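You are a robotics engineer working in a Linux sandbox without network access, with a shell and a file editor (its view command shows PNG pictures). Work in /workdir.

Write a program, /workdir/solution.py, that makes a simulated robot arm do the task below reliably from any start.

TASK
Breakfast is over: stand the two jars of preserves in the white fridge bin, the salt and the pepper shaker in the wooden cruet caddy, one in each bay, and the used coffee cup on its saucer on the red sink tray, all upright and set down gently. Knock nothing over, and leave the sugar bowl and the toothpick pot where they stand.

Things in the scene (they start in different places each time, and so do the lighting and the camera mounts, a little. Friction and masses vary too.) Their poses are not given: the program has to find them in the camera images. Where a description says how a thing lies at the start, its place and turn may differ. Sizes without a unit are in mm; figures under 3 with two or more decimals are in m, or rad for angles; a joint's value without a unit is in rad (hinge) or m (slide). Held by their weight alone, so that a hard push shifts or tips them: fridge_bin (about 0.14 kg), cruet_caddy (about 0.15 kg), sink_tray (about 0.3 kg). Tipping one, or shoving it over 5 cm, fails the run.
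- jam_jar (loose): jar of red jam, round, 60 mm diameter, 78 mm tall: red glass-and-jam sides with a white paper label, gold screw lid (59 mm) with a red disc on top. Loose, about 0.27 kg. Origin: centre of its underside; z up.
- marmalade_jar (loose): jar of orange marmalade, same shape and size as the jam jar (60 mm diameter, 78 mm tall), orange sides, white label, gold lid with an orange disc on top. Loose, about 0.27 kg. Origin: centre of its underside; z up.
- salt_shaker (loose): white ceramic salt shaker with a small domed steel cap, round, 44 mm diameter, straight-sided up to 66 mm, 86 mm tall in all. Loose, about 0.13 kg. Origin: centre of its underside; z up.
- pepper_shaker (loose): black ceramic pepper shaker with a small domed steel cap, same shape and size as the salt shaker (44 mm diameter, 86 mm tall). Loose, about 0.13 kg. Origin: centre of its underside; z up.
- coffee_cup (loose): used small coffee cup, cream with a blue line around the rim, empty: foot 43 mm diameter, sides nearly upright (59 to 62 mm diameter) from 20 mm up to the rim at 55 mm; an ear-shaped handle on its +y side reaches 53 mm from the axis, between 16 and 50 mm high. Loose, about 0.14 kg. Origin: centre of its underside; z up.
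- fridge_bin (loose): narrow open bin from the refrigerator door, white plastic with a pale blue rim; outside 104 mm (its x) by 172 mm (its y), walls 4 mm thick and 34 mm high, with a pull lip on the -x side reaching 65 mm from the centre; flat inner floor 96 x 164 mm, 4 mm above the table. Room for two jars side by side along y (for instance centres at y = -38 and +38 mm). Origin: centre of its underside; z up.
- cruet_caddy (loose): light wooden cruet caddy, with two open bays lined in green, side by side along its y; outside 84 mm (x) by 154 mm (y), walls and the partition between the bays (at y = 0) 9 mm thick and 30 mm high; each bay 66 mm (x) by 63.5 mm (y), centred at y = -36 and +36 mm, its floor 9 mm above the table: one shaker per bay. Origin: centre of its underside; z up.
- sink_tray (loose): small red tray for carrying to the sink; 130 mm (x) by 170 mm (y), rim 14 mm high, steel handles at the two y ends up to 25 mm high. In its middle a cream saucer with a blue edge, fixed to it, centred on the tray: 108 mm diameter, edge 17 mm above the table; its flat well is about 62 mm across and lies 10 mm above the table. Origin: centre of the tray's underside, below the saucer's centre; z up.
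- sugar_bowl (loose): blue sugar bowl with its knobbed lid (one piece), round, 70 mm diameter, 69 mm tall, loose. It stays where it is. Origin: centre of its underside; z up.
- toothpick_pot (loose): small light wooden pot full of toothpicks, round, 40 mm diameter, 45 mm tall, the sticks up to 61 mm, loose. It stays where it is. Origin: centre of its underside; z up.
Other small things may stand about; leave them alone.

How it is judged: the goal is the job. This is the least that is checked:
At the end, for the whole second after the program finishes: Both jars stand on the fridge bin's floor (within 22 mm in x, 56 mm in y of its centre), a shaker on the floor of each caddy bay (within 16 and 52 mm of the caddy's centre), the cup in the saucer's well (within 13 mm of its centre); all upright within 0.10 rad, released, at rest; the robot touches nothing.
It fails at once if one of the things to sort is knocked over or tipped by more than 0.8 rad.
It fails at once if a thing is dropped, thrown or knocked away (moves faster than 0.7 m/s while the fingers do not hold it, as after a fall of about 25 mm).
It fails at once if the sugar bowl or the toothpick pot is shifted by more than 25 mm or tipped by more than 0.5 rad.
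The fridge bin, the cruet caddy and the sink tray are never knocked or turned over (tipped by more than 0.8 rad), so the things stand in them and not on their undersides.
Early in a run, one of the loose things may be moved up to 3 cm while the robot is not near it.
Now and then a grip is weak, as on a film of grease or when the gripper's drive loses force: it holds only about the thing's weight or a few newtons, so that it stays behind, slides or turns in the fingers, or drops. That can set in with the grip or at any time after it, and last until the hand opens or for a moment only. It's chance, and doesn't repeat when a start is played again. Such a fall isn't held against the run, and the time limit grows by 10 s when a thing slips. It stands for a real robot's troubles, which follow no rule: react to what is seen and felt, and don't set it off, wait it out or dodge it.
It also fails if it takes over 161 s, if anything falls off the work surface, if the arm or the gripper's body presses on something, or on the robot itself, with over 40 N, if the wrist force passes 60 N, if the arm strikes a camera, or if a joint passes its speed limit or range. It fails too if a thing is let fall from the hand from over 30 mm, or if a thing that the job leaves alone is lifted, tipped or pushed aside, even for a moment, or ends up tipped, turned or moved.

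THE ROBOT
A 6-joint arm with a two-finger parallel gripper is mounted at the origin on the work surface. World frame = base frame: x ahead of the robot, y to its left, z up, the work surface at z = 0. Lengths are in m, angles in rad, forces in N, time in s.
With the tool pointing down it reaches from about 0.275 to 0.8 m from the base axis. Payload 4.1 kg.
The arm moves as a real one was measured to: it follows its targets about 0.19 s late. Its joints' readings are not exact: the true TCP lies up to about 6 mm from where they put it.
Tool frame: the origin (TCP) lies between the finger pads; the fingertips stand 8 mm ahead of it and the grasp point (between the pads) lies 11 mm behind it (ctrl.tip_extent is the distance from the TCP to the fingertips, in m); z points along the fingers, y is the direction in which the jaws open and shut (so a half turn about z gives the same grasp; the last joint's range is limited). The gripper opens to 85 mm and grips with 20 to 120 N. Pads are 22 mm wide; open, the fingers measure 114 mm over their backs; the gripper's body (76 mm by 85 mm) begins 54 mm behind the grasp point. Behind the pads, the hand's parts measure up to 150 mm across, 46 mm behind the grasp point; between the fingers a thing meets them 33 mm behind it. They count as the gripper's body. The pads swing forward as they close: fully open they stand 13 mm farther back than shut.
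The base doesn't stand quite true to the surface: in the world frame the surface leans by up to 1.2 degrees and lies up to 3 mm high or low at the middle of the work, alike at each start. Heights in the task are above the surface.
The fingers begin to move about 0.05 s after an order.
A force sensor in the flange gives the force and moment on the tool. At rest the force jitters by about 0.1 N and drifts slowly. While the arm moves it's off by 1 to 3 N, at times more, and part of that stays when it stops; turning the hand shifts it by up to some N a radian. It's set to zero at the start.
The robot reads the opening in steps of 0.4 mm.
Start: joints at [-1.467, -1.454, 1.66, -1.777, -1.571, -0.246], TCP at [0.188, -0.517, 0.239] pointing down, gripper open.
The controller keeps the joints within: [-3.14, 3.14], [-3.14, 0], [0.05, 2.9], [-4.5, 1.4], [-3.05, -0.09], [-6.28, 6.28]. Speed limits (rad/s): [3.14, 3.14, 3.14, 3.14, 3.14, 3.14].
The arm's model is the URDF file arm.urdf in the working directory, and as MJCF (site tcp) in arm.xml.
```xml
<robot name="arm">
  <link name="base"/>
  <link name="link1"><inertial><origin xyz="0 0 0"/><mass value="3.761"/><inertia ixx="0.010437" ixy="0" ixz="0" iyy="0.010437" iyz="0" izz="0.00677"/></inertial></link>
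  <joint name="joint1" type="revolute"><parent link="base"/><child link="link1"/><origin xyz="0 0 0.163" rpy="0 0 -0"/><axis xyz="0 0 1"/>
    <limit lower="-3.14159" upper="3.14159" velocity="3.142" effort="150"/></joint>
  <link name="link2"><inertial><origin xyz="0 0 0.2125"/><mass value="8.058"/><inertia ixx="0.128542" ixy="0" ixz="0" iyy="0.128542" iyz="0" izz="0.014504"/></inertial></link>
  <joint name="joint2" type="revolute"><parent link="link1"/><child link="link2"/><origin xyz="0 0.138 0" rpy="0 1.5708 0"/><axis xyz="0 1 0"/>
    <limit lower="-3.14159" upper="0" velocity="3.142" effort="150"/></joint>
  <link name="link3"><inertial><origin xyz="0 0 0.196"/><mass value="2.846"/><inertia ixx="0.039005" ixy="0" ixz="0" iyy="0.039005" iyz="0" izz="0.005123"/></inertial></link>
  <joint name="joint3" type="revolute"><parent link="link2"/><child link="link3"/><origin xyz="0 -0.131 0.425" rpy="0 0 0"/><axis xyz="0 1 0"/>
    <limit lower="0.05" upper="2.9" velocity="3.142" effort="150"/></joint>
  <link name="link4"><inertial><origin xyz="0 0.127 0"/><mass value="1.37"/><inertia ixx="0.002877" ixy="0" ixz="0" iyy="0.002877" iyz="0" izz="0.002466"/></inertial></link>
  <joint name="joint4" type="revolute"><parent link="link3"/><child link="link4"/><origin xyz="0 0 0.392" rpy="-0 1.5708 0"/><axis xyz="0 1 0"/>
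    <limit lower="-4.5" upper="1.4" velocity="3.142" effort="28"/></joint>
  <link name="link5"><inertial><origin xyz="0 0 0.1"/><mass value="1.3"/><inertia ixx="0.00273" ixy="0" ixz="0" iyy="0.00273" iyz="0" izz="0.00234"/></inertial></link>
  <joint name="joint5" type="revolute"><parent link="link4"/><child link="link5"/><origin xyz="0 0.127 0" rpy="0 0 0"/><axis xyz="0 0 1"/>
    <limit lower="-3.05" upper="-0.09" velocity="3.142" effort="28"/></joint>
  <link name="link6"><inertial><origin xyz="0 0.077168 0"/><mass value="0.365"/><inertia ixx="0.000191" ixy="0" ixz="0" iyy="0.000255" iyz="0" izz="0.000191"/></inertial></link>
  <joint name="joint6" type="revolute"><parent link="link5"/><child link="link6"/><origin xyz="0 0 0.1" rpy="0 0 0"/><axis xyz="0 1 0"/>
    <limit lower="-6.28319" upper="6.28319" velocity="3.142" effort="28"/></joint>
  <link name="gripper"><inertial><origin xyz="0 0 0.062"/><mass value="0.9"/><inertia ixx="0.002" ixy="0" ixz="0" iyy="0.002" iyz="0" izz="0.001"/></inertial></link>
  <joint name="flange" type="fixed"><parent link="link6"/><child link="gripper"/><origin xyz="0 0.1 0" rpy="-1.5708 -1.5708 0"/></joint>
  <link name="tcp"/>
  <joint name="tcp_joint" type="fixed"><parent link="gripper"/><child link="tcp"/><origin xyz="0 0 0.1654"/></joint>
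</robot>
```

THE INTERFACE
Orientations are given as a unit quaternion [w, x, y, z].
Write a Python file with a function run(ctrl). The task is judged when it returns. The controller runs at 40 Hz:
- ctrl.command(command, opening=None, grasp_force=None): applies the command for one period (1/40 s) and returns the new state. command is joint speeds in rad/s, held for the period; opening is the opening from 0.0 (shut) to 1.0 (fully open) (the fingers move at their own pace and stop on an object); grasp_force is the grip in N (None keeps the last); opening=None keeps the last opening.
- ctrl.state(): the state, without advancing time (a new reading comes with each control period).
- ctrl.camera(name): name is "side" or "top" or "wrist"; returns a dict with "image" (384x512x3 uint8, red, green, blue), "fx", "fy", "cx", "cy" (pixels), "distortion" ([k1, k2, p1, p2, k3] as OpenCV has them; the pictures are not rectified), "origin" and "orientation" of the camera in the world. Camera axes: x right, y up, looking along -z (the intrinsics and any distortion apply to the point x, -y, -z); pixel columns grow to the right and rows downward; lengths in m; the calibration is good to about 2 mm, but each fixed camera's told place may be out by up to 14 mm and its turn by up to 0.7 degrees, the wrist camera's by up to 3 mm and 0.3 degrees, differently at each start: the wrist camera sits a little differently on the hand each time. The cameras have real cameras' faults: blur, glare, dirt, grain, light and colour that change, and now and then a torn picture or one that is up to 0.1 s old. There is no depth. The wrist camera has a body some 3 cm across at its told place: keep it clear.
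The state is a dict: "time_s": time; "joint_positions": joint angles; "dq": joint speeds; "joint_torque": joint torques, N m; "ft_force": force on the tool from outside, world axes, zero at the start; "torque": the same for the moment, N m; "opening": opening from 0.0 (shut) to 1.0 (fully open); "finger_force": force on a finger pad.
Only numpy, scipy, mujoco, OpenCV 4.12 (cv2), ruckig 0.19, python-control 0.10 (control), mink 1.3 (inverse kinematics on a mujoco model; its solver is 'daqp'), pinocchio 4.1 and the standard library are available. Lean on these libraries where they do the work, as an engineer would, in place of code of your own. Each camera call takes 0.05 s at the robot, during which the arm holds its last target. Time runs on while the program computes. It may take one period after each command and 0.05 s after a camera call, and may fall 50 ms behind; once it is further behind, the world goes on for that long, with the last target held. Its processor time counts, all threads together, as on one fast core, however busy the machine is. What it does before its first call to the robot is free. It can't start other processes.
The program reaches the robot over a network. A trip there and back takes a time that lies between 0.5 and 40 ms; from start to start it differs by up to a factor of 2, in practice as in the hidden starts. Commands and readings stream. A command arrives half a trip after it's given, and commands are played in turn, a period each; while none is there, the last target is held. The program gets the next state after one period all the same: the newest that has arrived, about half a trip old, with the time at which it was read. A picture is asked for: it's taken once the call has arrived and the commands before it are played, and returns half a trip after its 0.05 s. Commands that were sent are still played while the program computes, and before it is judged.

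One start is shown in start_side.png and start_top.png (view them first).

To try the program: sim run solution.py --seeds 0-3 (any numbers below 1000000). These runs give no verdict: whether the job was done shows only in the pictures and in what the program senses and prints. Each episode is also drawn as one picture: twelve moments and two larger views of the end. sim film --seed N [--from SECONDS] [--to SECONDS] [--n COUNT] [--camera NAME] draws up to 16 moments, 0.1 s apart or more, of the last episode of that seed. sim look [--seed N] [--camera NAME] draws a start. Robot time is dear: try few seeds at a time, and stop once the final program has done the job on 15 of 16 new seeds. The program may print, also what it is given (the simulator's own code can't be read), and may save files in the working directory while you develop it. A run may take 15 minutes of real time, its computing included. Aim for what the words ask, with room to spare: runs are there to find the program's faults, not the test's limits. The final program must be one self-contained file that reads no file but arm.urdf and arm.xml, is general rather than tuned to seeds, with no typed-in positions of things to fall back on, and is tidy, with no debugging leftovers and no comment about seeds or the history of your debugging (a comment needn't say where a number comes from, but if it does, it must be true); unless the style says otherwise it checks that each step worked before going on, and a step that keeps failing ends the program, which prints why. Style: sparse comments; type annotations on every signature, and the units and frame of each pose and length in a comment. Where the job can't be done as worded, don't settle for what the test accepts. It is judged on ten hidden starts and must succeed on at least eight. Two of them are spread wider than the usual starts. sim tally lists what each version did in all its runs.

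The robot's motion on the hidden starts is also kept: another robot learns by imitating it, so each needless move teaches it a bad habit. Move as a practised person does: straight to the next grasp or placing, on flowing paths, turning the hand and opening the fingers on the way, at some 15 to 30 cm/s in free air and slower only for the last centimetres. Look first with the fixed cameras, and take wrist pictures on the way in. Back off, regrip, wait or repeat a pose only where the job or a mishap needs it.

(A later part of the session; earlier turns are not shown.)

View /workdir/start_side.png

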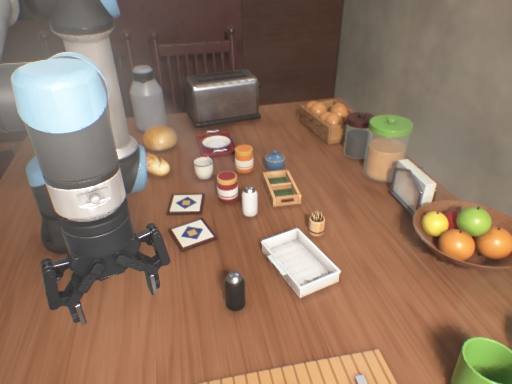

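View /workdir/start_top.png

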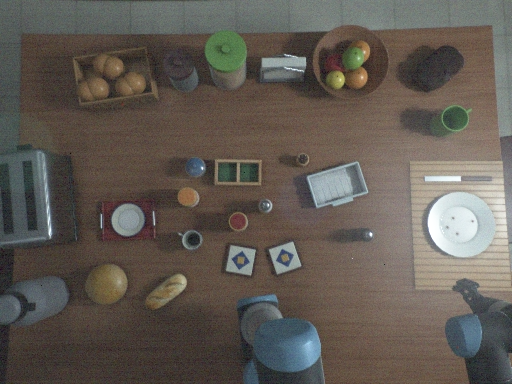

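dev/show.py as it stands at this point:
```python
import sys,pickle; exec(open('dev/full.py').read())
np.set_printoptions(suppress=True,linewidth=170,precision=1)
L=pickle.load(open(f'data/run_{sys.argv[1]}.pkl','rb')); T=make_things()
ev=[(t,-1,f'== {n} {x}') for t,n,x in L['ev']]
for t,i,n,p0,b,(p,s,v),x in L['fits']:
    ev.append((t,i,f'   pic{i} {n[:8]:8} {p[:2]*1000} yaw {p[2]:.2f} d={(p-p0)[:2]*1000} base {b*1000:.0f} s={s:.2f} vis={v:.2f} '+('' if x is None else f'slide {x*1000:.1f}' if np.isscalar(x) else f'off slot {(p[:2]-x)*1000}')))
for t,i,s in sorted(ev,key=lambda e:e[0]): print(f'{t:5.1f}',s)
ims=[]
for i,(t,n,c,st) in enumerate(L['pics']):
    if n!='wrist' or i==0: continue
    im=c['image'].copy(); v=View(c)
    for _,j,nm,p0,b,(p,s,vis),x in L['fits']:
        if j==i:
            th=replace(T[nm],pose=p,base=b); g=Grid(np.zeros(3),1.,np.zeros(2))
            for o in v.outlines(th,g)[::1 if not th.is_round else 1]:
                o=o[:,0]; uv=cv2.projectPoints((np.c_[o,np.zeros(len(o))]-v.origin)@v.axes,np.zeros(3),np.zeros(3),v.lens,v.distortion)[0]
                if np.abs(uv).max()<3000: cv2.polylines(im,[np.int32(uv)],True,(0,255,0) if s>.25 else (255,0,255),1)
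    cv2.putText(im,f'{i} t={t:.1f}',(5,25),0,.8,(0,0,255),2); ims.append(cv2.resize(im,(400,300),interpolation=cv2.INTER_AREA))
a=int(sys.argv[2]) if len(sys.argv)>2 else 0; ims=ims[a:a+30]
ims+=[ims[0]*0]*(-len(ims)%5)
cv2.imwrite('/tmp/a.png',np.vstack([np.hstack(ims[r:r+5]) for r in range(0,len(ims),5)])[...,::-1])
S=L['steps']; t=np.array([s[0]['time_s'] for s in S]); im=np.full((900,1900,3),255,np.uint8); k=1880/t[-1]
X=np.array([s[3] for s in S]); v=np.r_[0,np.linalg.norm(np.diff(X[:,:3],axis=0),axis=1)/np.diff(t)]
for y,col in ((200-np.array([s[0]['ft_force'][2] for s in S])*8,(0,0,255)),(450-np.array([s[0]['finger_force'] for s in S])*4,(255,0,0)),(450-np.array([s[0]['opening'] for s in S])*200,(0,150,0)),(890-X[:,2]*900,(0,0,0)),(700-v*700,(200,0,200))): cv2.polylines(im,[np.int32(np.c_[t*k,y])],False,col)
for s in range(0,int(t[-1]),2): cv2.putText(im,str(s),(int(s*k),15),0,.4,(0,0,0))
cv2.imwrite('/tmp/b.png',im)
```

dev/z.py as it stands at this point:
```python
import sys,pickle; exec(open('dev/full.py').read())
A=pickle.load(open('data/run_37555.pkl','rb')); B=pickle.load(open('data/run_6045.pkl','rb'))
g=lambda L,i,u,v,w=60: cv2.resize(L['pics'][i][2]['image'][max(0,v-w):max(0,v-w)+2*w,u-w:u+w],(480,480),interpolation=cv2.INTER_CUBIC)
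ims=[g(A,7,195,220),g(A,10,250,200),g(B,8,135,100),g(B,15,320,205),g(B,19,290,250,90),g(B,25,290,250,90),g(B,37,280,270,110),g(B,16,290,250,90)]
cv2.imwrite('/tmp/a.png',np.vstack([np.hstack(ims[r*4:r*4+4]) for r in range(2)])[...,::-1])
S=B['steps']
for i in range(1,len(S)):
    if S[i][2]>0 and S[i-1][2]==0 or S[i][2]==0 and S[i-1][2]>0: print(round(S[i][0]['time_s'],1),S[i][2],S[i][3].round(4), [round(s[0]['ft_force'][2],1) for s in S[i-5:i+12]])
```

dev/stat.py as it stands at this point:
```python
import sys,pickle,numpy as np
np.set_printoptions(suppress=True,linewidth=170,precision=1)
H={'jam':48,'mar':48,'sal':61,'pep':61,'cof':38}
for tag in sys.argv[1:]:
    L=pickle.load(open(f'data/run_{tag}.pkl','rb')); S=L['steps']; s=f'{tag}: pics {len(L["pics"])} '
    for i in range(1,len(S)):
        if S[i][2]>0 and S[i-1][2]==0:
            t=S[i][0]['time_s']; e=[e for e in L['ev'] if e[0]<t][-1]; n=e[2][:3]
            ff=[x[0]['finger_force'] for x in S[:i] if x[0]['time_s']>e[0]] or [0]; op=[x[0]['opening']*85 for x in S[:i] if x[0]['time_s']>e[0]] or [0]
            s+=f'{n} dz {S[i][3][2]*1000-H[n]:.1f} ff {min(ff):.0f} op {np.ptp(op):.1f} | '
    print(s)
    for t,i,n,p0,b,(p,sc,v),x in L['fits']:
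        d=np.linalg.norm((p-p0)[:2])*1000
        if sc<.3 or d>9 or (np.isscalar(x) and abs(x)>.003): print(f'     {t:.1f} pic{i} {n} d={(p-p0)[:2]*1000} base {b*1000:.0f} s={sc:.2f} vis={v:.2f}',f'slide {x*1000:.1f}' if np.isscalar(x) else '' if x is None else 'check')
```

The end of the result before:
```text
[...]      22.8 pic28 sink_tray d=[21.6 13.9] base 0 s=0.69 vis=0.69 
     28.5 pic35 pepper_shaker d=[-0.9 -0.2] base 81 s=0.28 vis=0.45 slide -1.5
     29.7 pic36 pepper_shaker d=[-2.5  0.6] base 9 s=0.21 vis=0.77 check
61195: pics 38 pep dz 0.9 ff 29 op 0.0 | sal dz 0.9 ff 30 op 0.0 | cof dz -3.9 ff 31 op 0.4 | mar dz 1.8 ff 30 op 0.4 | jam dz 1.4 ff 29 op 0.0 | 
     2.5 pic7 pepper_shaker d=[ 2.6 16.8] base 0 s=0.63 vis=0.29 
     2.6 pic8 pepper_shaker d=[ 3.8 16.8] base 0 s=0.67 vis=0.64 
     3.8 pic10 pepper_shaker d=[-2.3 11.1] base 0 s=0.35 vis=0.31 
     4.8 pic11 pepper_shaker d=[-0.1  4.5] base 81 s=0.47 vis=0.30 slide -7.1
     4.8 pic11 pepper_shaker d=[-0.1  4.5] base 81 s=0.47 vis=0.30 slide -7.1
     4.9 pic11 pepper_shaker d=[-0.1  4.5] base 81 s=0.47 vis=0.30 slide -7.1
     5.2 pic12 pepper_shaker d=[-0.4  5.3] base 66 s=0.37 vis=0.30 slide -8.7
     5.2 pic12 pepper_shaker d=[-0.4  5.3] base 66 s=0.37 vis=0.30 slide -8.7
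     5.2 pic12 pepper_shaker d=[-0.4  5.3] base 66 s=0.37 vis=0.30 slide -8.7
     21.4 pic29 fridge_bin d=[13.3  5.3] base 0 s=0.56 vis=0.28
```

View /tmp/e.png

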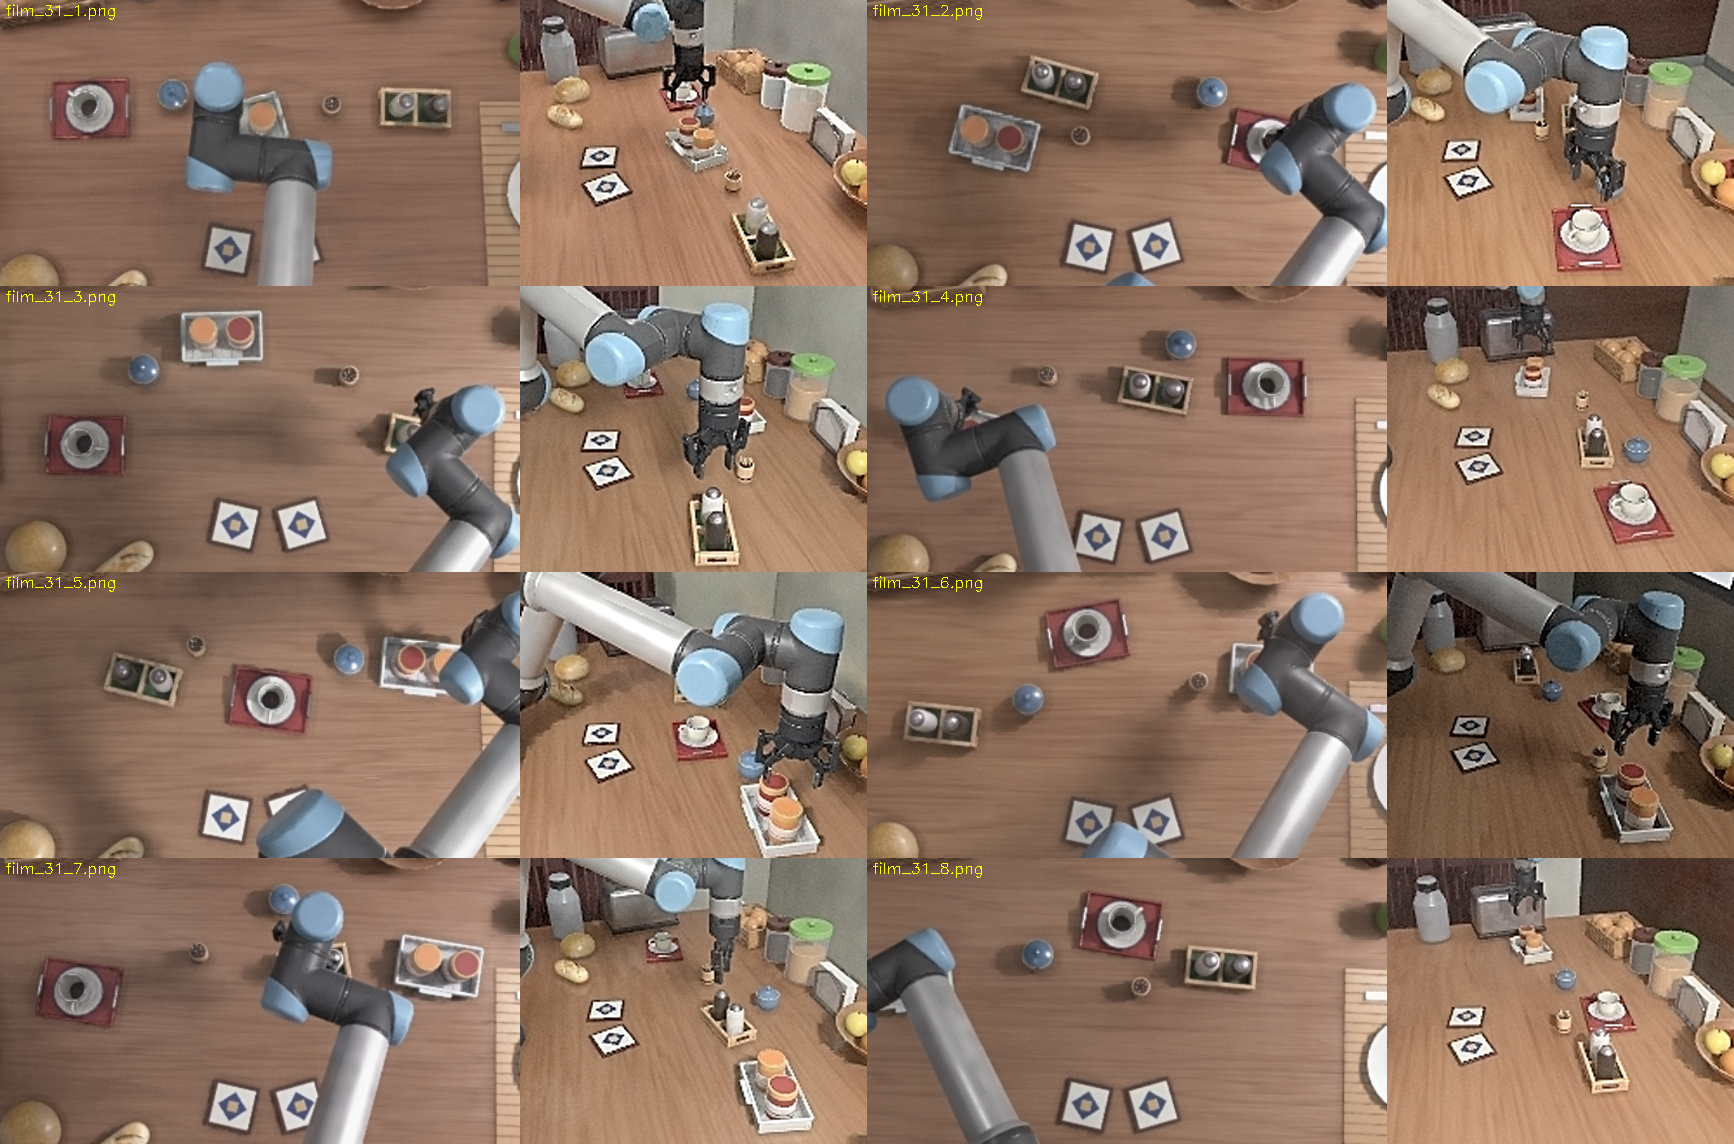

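```bash
cd /workdir; python dev/show.py 32425 5 | sed -n 8,32p; python -c "
import cv2; cv2.imwrite('/tmp/c.png',cv2.imread('/tmp/a.png')[:600])"; python dev/show.py 61195 | head -24;  python -c "
import cv2,numpy as np; cv2.imwrite('/tmp/c.png',np.vstack([cv2.imread('/tmp/c.png'),cv2.imread('/tmp/a.png')[:600]]))"; python dev/show.py 2082 10| sed -n 20,60p
```

View /tmp/c.png

View /tmp/b.png

View /tmp/a.png

```text
  4.9    pic11 jam_jar  [ 596.3 -322.7] yaw 0.00 d=[-0.   0.1] base 63 s=0.47 vis=0.39 slide -0.3
  5.0    pic11 fridge_b [ 623.  -365.3] yaw -0.12 d=[ 1.5 -0. ] base 0 s=0.57 vis=0.59 
  5.9 == pick salt_shaker
  5.9    pic12 jam_jar  [ 627.7 -326.6] yaw -0.00 d=[ 0.2 -0. ] base 4 s=0.58 vis=0.49 off slot [ 0.1 -0. ]
  7.5    pic13 salt_sha [ 469.3 -170.1] yaw 0.00 d=[ 17.1 -12.6] base 0 s=0.62 vis=1.00 
  7.5    pic14 salt_sha [ 469.5 -169.8] yaw 0.00 d=[0.2 0.2] base 0 s=0.62 vis=1.00 
  8.7 == place salt_shaker
  8.7    pic15 salt_sha [ 454.9 -169.7] yaw 0.00 d=[  2.5 -12. ] base 0 s=0.27 vis=0.56 
 10.7    pic16 salt_sha [583.5 160.8] yaw 0.00 d=[ 3.2 -6. ] base 96 s=0.45 vis=0.69 slide 15.8
 10.7    pic16 salt_sha [579.8 163.8] yaw 0.00 d=[-0.5 -3. ] base 80 s=0.47 vis=0.75 slide 5.8
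 10.7    pic16 salt_sha [578.3 164.3] yaw 0.00 d=[-1.9 -2.5] base 75 s=0.44 vis=0.80 slide 2.6
 10.8    pic16 cruet_ca [596.6 246.6] yaw -0.24 d=[-7.6  5.9] base 0 s=0.62 vis=0.31 
 10.9    pic17 salt_sha [584.7 185.1] yaw 0.00 d=[-2.9 -2.1] base 57 s=0.43 vis=0.78 slide 0.2
 11.0    pic17 cruet_ca [596.9 247.1] yaw -0.25 d=[0.4 0.5] base 0 s=0.64 vis=0.36 
 14.1 == pick pepper_shaker
 14.1    pic18 salt_sha [590.9 207.3] yaw 0.00 d=[ 2.6 -4.9] base 9 s=0.40 vis=0.82 off slot [ 2.7 -4.9]
 14.8    pic19 pepper_s [530.9 131.7] yaw 0.00 d=[-1.9  4.1] base 0 s=0.48 vis=1.00 
 14.8    pic19 cruet_ca [598.1 248.1] yaw -0.26 d=[1.1 1. ] base 0 s=0.64 vis=0.55 
 15.2    pic20 pepper_s [528.8 130.8] yaw 0.00 d=[-2.1 -0.9] base 0 s=0.40 vis=1.00 
 16.0 == place pepper_shaker
 16.0    pic21 pepper_s [530.9 131.1] yaw 0.00 d=[-0.2 -0.7] base 0 s=0.35 vis=0.51 
 17.4    pic22 pepper_s [589.1 248.5] yaw 0.00 d=[-1.1  1. ] base 117 s=0.28 vis=0.51 slide -2.6
 17.5    pic22 cruet_ca [597.2 248.3] yaw -0.24 d=[-0.8  0.2] base 0 s=0.63 vis=0.55 
 17.5    pic23 pepper_s [595.8 262.2] yaw 0.00 d=[-1.7 -0.5] base 115 s=0.28 vis=0.52 slide -0.2
 17.6    pic23 cruet_ca [597.3 248.1] yaw -0.24 d=[ 0.1 -0.2] base 0 s=0.65 vis=0.63 
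  0.0 == pick pepper_shaker
  2.5    pic7 pepper_s [ 421.2 -226.1] yaw 0.00 d=[ 2.6 16.8] base 0 s=0.63 vis=0.29 
  2.6    pic8 pepper_s [ 422.5 -226.1] yaw 0.00 d=[ 3.8 16.8] base 0 s=0.67 vis=0.64 
  2.6    pic9 pepper_s [ 422.4 -226.2] yaw 0.00 d=[-0.1 -0.1] base 0 s=0.63 vis=0.73 
  3.8 == place pepper_shaker
  3.8    pic10 pepper_s [ 416.6 -232.1] yaw 0.00 d=[-2.3 11.1] base 0 s=0.35 vis=0.31 
  4.8    pic11 pepper_s [ 492.6 -242.9] yaw -0.00 d=[-0.1  4.5] base 81 s=0.47 vis=0.30 slide -7.1
  4.8    pic11 pepper_s [ 492.6 -242.9] yaw -0.00 d=[-0.1  4.5] base 81 s=0.47 vis=0.30 slide -7.1
  4.9    pic11 pepper_s [ 492.6 -242.9] yaw -0.00 d=[-0.1  4.5] base 81 s=0.47 vis=0.30 slide -7.1
  4.9    pic11 cruet_ca [ 604.9 -215.6] yaw -0.06 d=[-0.4  0.4] base 0 s=0.60 vis=0.92 
  5.2    pic12 pepper_s [ 573.5 -245.6] yaw 0.00 d=[-0.4  5.3] base 66 s=0.37 vis=0.30 slide -8.7
  5.2    pic12 pepper_s [ 573.5 -245.6] yaw 0.00 d=[-0.4  5.3] base 66 s=0.37 vis=0.30 slide -8.7
  5.2    pic12 pepper_s [ 573.5 -245.6] yaw 0.00 d=[-0.4  5.3] base 66 s=0.37 vis=0.30 slide -8.7
  5.3    pic12 cruet_ca [ 604.4 -214.7] yaw -0.06 d=[-0.4  0.9] base 0 s=0.67 vis=0.41 
  6.2 == pick salt_shaker
  6.2    pic13 pepper_s [ 601.  -244.8] yaw -0.00 d=[-1.4  6. ] base 9 s=0.31 vis=0.60 off slot [-1.4  5.9]
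  7.5    pic14 salt_sha [ 443.9 -157.6] yaw 0.00 d=[-1.7 -2.5] base 0 s=0.69 vis=0.82 
  7.6    pic15 salt_sha [ 444.7 -157.4] yaw 0.00 d=[0.8 0.1] base 0 s=0.69 vis=1.00 
  8.8 == place salt_shaker
  8.8    pic16 salt_sha [ 446.9 -156.4] yaw 0.00 d=[ 1.1 -1.2] base 0 s=0.63 vis=0.50 
  9.7    pic17 salt_sha [ 500.8 -164.2] yaw -0.00 d=[ 0.3 -0.5] base 79 s=0.61 vis=0.49 slide 1.2
  9.8    pic17 cruet_ca [ 606.7 -215.6] yaw -0.05 d=[ 2.3 -0.9] base 0 s=0.59 vis=0.71 
 10.1    pic18 salt_sha [ 566.2 -173.7] yaw 0.00 d=[-0.1 -0.3] base 82 s=0.58 vis=0.49 slide 0.4
 10.2    pic18 cruet_ca [ 605.8 -215.6] yaw -0.06 d=[-0.8 -0. ] base 0 s=0.65 vis=0.74 
 11.8    pic17 fridge_b [ 613.3 -366.6] yaw -0.14 d=[-0.9 -1.4] base 0 s=0.60 vis=0.54 
 12.8 == pick salt_shaker
 12.8    pic18 marmalad [ 619.  -327.3] yaw -0.20 d=[0.2 0.5] base 4 s=0.54 vis=0.47 off slot [0.1 0.7]
 14.4    pic19 salt_sha [ 447.5 -117.9] yaw 0.00 d=[-0.3 -1.4] base 0 s=0.68 vis=1.00 
 14.5    pic20 salt_sha [ 448.  -117.8] yaw 0.00 d=[0.5 0. ] base 0 s=0.69 vis=1.00 
 15.7 == place salt_shaker
 15.7    pic21 salt_sha [ 448.6 -117.6] yaw 0.00 d=[0.4 0.4] base 0 s=0.62 vis=0.49 
 16.6    pic22 salt_sha [ 503.7 -122.8] yaw -0.00 d=[ 0.3 -0. ] base 79 s=0.63 vis=0.49 slide 0.2
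 16.7    pic22 cruet_ca [604.  -95.6] yaw 0.20 d=[ 0.5 -0.3] base 0 s=0.64 vis=0.81 
 16.9    pic23 salt_sha [ 582.8 -129. ] yaw 0.00 d=[0. 0.] base 61 s=0.51 vis=0.49 slide -0.0
 17.0    pic23 cruet_ca [603.5 -96.1] yaw 0.20 d=[-0.5 -0.5] base 0 s=0.66 vis=0.36 
 18.5 == pick coffee_cup
 18.5    pic24 salt_sha [ 610.8 -130.2] yaw -0.00 d=[-0.1  1.3] base 9 s=0.56 vis=0.60 off slot [0.1 1.1]
 20.5    pic25 coffee_c [408.  236.9] yaw 1.57 d=[0.1 1.1] base 0 s=0.66 vis=0.77 
 20.6    pic25 pepper_s [530.1 241. ] yaw 0.00 d=[1.8 2.5] base 0 s=0.50 vis=1.00 
 20.7    pic26 coffee_c [408.2 237.1] yaw 1.57 d=[0.3 0.2] base 0 s=0.65 vis=0.90 
 21.7 == place coffee_cup
 21.7    pic27 coffee_c [408.3 238.2] yaw 1.57 d=[-0.2  1. ] base 0 s=0.69 vis=0.44 
 22.7    pic28 coffee_c [460.1 316.6] yaw 1.57 d=[1.4 0.5] base 83 s=0.66 vis=0.45 slide 2.7
 22.8    pic28 sink_tra [534.9 418.8] yaw -0.10 d=[21.6 13.9] base 0 s=0.69 vis=0.69 
 23.2    pic29 coffee_c [514.8 400.7] yaw 1.57 d=[1.5 0.7] base 55 s=0.51 vis=0.45 slide 2.9
 23.3    pic29 sink_tra [535.7 417.9] yaw -0.11 d=[ 0.8 -0.9] base 0 s=0.69 vis=0.72 
 24.5 == pick pepper_shaker
 24.5    pic30 coffee_c [538.8 418.3] yaw 1.57 d=[3.  0.4] base 10 s=0.55 vis=0.48 off slot [3.1 0.4]
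 25.5    pic31 pepper_s [531.4 238.9] yaw 0.00 d=[ 1.3 -2. ] base 0 s=0.56 vis=1.00 
 25.6    pic31 sink_tra [535.4 417.3] yaw -0.11 d=[-0.3 -0.6] base 0 s=0.70 vis=0.81 
 25.8    pic32 pepper_s [531.  239.2] yaw 0.00 d=[-0.3  0.3] base 0 s=0.51 vis=0.93 
 26.7 == place pepper_shaker
 26.7    pic33 pepper_s [530.7 240.1] yaw 0.00 d=[-0.9  1.1] base 0 s=0.46 vis=0.47 
 28.2    pic34 pepper_s [573.8  42.6] yaw -0.39 d=[-0.6  0.1] base 82 s=0.49 vis=0.48 slide -1.1
 28.3    pic34 cruet_ca [605.4 -96.3] yaw 0.20 d=[ 1.9 -0.3] base 0 s=0.62 vis=0.66 
 28.5    pic35 pepper_s [590.1 -32.2] yaw -0.54 d=[-0.9 -0.2] base 81 s=0.28 vis=0.45 slide -1.5
 28.6    pic35 cruet_ca [604.  -95.6] yaw 0.19 d=[-1.4  0.7] base 0 s=0.64 vis=0.65 
 29.7    pic36 pepper_s [594.9 -59.7] yaw -0.60 d=[-2.5  0.6] base 9 s=0.21 vis=0.77 off slot [-2.4  0.6]
```

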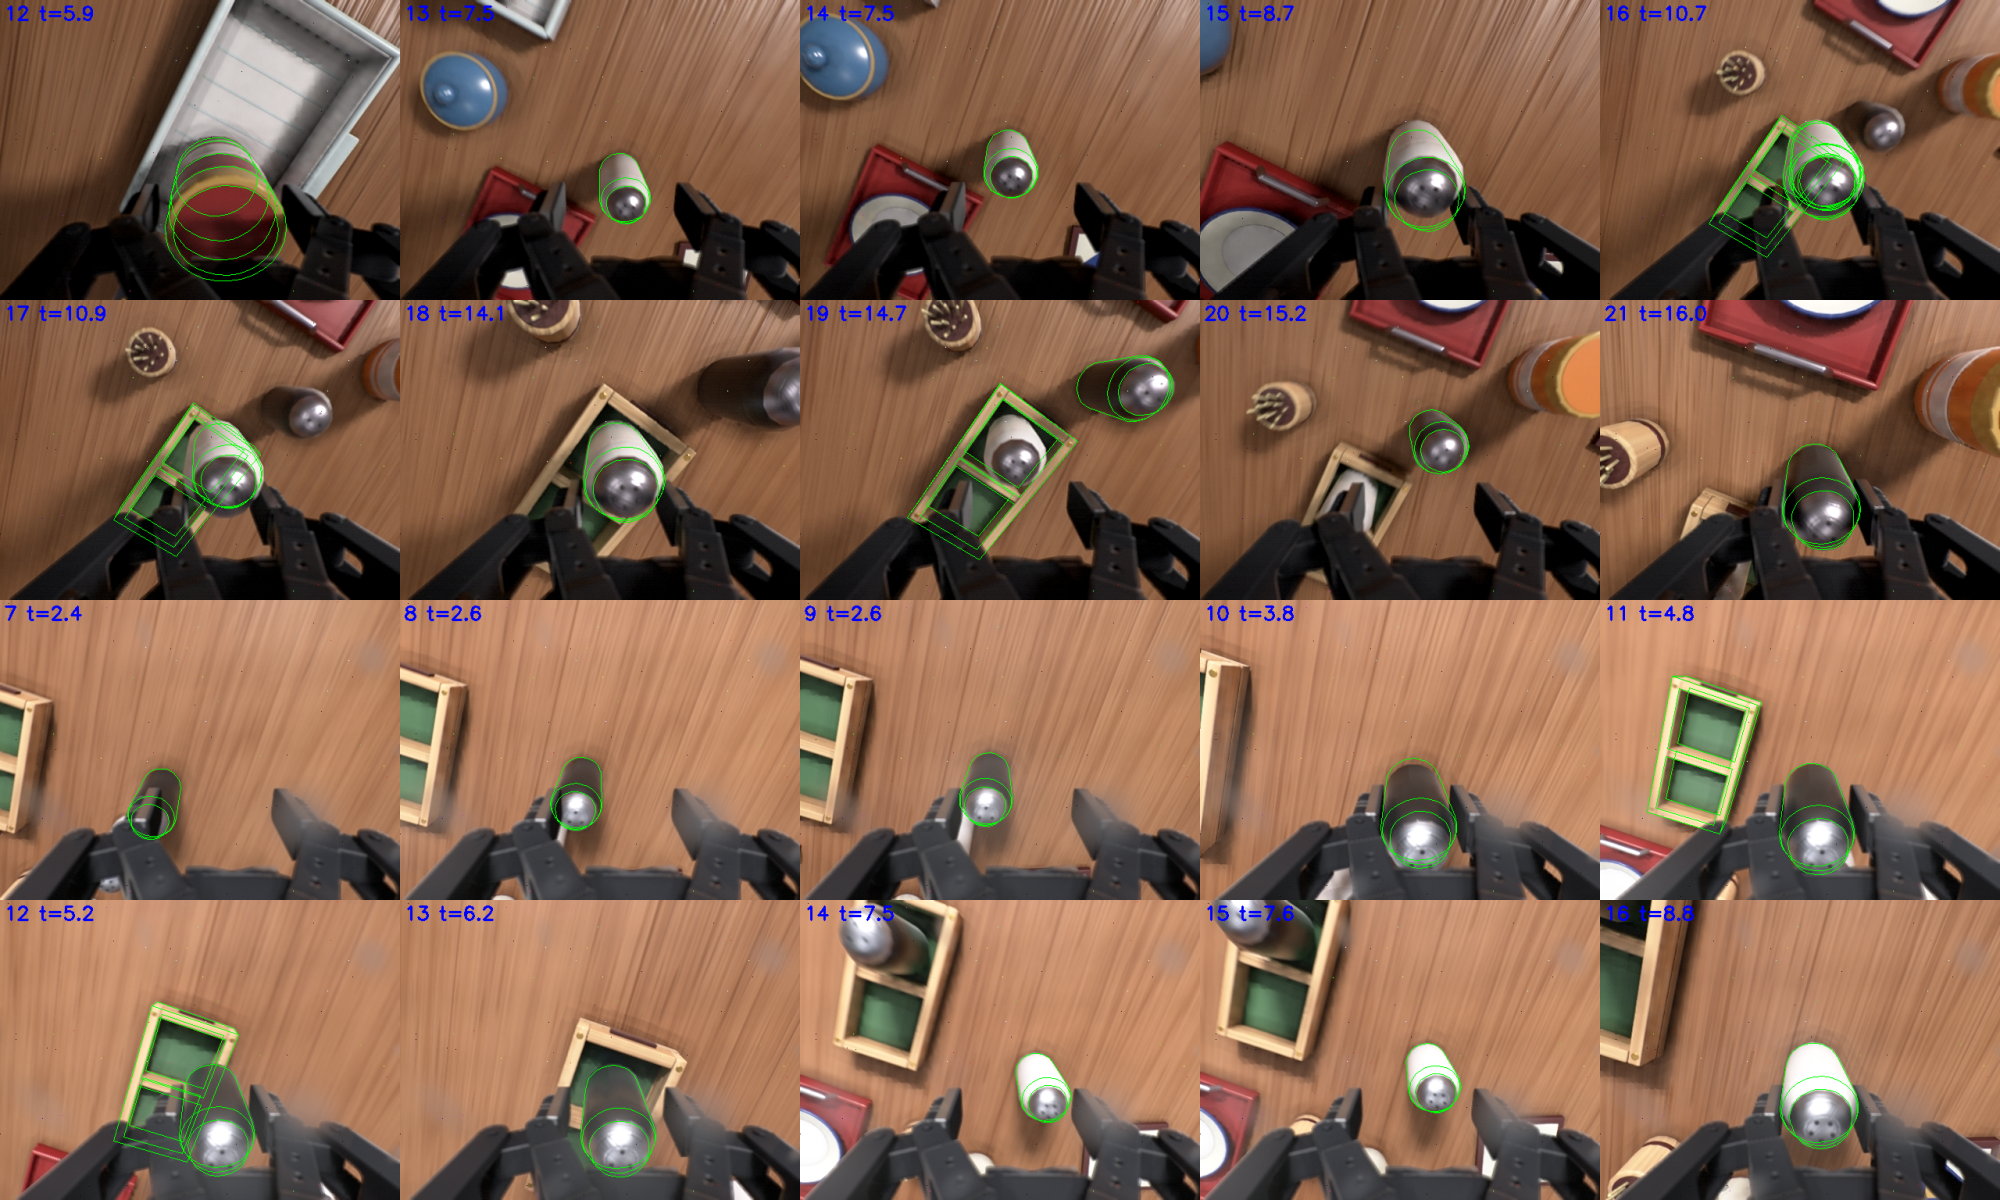

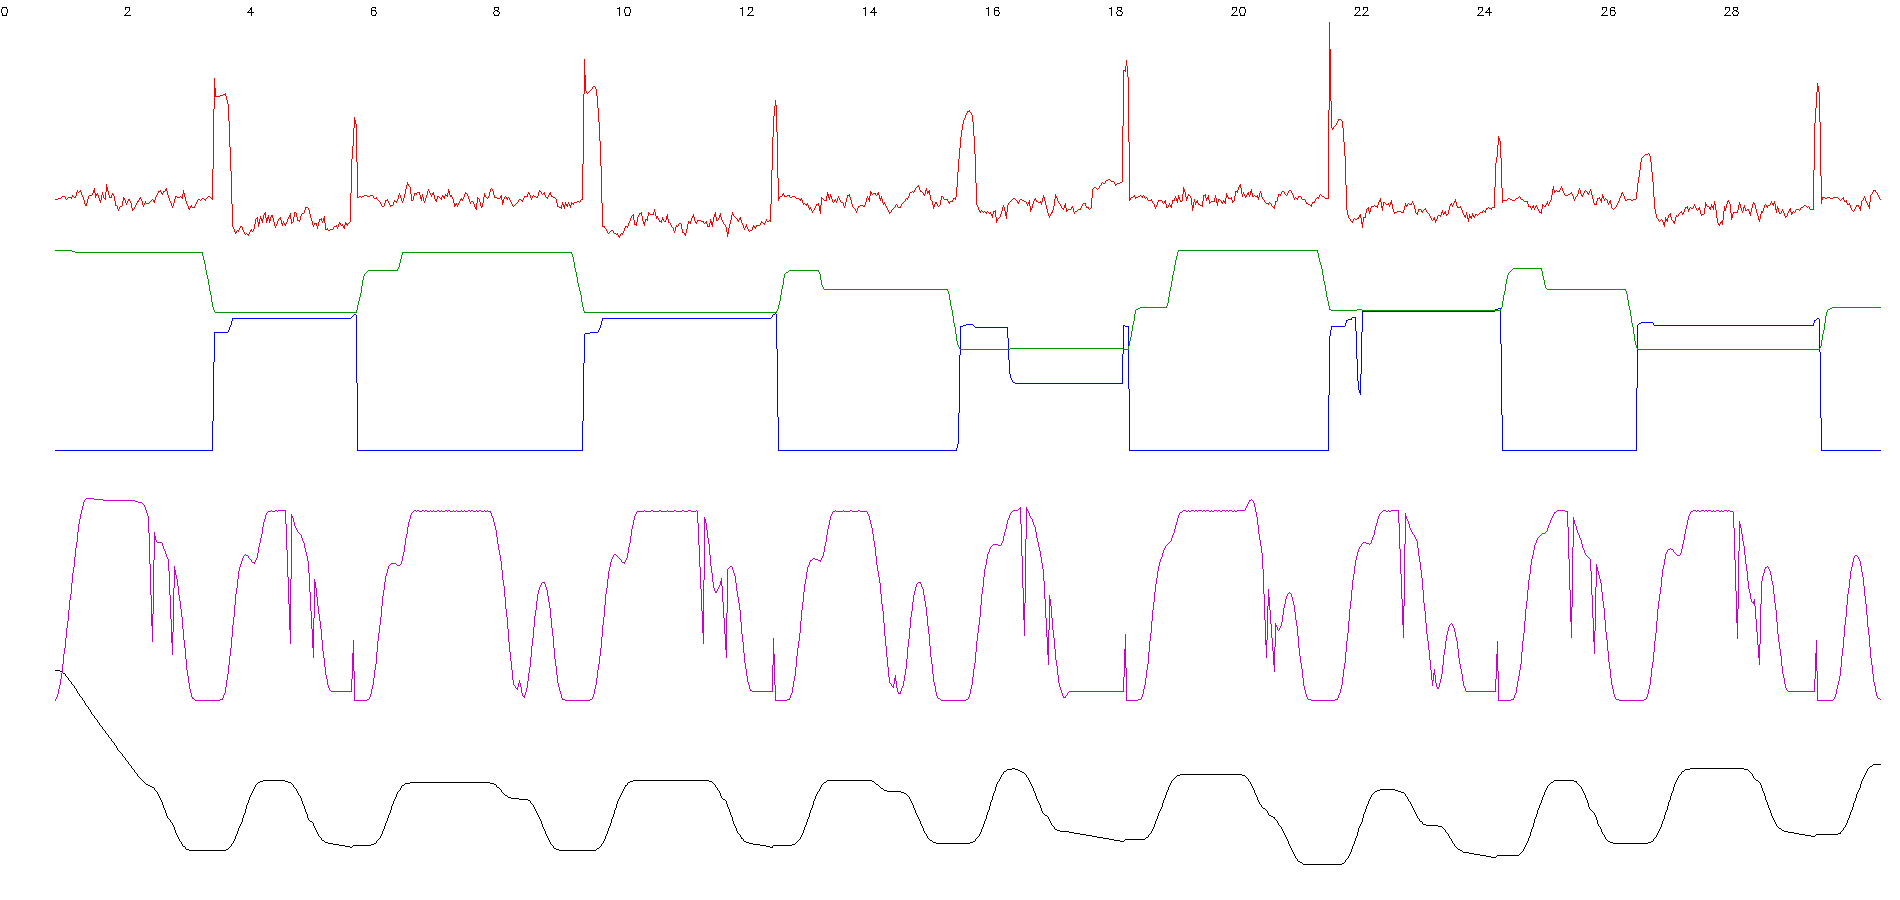

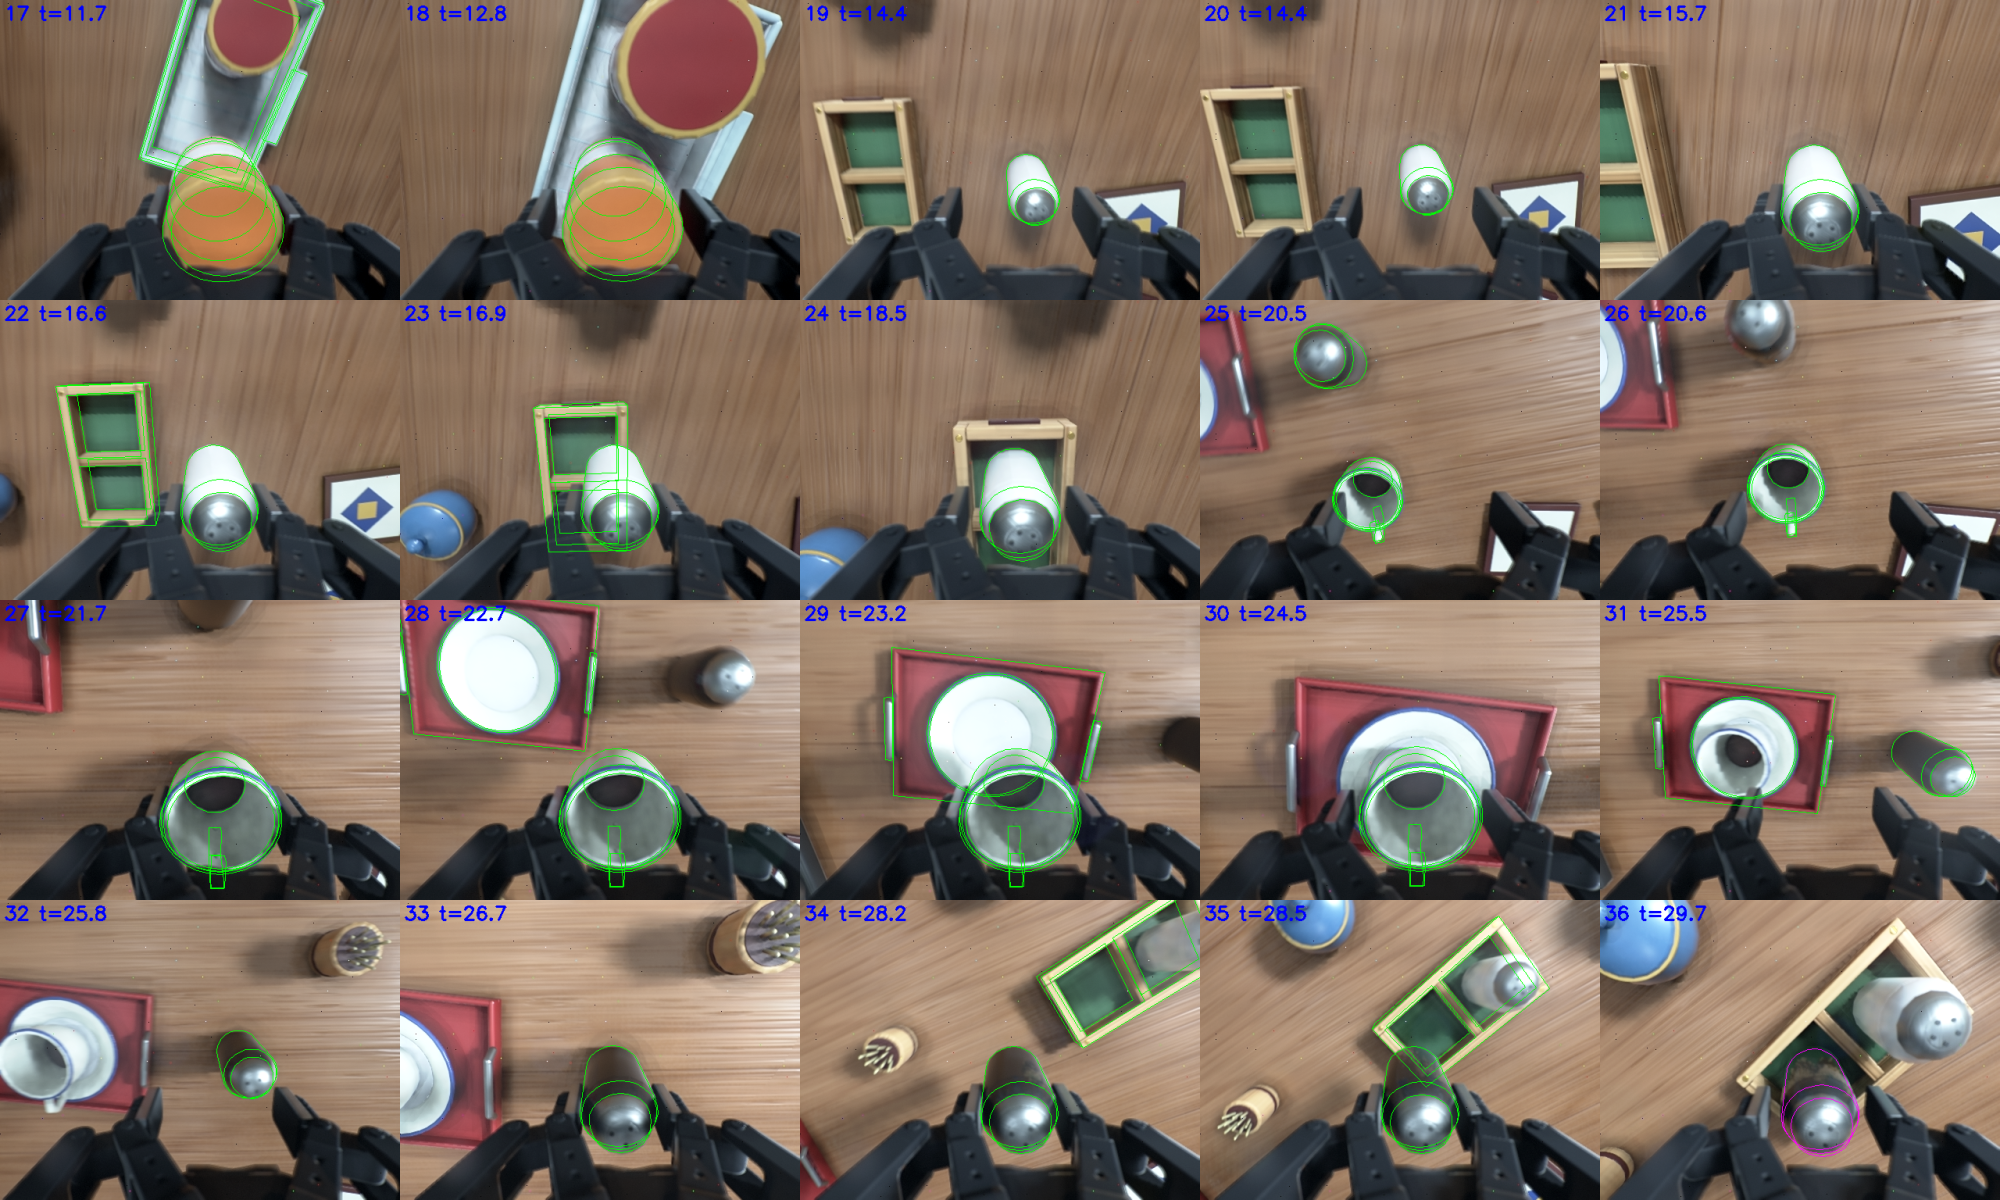

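```bash
cd /workdir; cat > dev/t5.py <<'E'
import sys,pickle; exec(open('dev/full.py').read())
np.set_printoptions(suppress=True,linewidth=190,precision=2)
def view(L,i):
    a=Arm.__new__(Arm); a.state=L['pics'][i][3]; a.tcp_in_camera=mink.SE3.identity(); a.ctrl=type('c',(),{'camera':lambda s,n:L['pics'][i][2]})(); return a.wrist_view()[0]
for tag in '6045 37555 69051 7352 95201 32425 93856 2082 61195'.split():
    L=pickle.load(open(f'data/run_{tag}.pkl','rb')); S=L['steps']; F=np.array([s[0]['ft_force'][2] for s in S]); Z=np.array([s[3][2] for s in S])
    P=np.array([F[i]-np.median(F[max(0,i-15):i+1]) for i in range(len(F))]); o=[];o2=[]
    for i in range(1,len(S)):
        if S[i][2]>0 and S[i-1][2]==0:
            k=[j for j in range(i-60,i-5) if Z[j-7]<Z[i]+.008]; o.append(P[k].max()); o2.append(P[i-50:i-5].max())
    s=''
    for t,i,n,p0,b,(p,sc,v),x in L['fits']:
        if n.startswith('pep') and x is not None and not np.isscalar(x):
            V=view(L,i)
            for g in (GREEN,(40,60,42),(70,75,55),WOOD):
                th=replace(make_things()[n],base=b,ground=g); s+=f' | {V.match(th,p0,.0015,.006).score:.2f} {max(V.match(th,p0+[*d,0],.0015,.006).score for d in [(.025,0),(-.025,0),(0,.025),(0,-.025)]):.2f}'
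    print(tag,np.array(o),np.array(o2),s)
E
python dev/t5.py
```

```text
6045 [0.59 0.96 1.   0.21 0.93] [1.64 1.79 1.21 1.52 1.26]  | 0.32 0.10 | 0.34 0.09 | 0.32 0.11 | 0.20 0.13
37555 [0.47 0.82 0.87 0.36 0.81] [0.9  1.14 2.15 0.72 1.53]  | 0.25 0.15 | 0.26 0.16 | 0.25 0.18 | 0.24 0.18
69051 [0.56 0.14 1.23 0.5  1.  ] [2.23 1.1  1.32 1.75 1.  ]  | 0.19 0.18 | 0.22 0.16 | 0.24 0.22 | 0.23 0.29
7352 [0.78 0.69 0.9  0.54 0.8 ] [1.09 1.55 1.92 1.59 2.13]  | 0.27 0.13 | 0.28 0.11 | 0.28 0.14 | 0.21 0.19
95201 [0.72 0.92 0.52 0.74 0.57] [0.72 1.14 0.95 1.66 1.75]  | 0.23 0.13 | 0.22 0.08 | 0.23 0.14 | 0.22 0.26
32425 [0.49 0.31 0.68 0.77 0.17] [1.17 0.42 1.66 0.95 1.65]  | 0.20 0.14 | 0.21 0.13 | 0.22 0.15 | 0.22 0.20
93856 [0.71 0.7  0.28 0.86 0.99] [2.66 0.92 1.55 1.31 1.97]  | 0.22 0.05 | 0.26 0.10 | 0.28 0.08 | 0.25 0.10
2082 [0.63 0.77 2.53 0.85 0.71] [1.32 1.43 2.53 1.72 1.12]  | 0.21 0.04 | 0.23 0.07 | 0.24 0.05 | 0.26 0.18
61195 [0.68 0.38 0.71 0.19 1.  ] [0.68 1.85 1.17 1.04 1.38]  | 0.31 0.08 | 0.31 0.07 | 0.34 0.08 | 0.31 0.13
```

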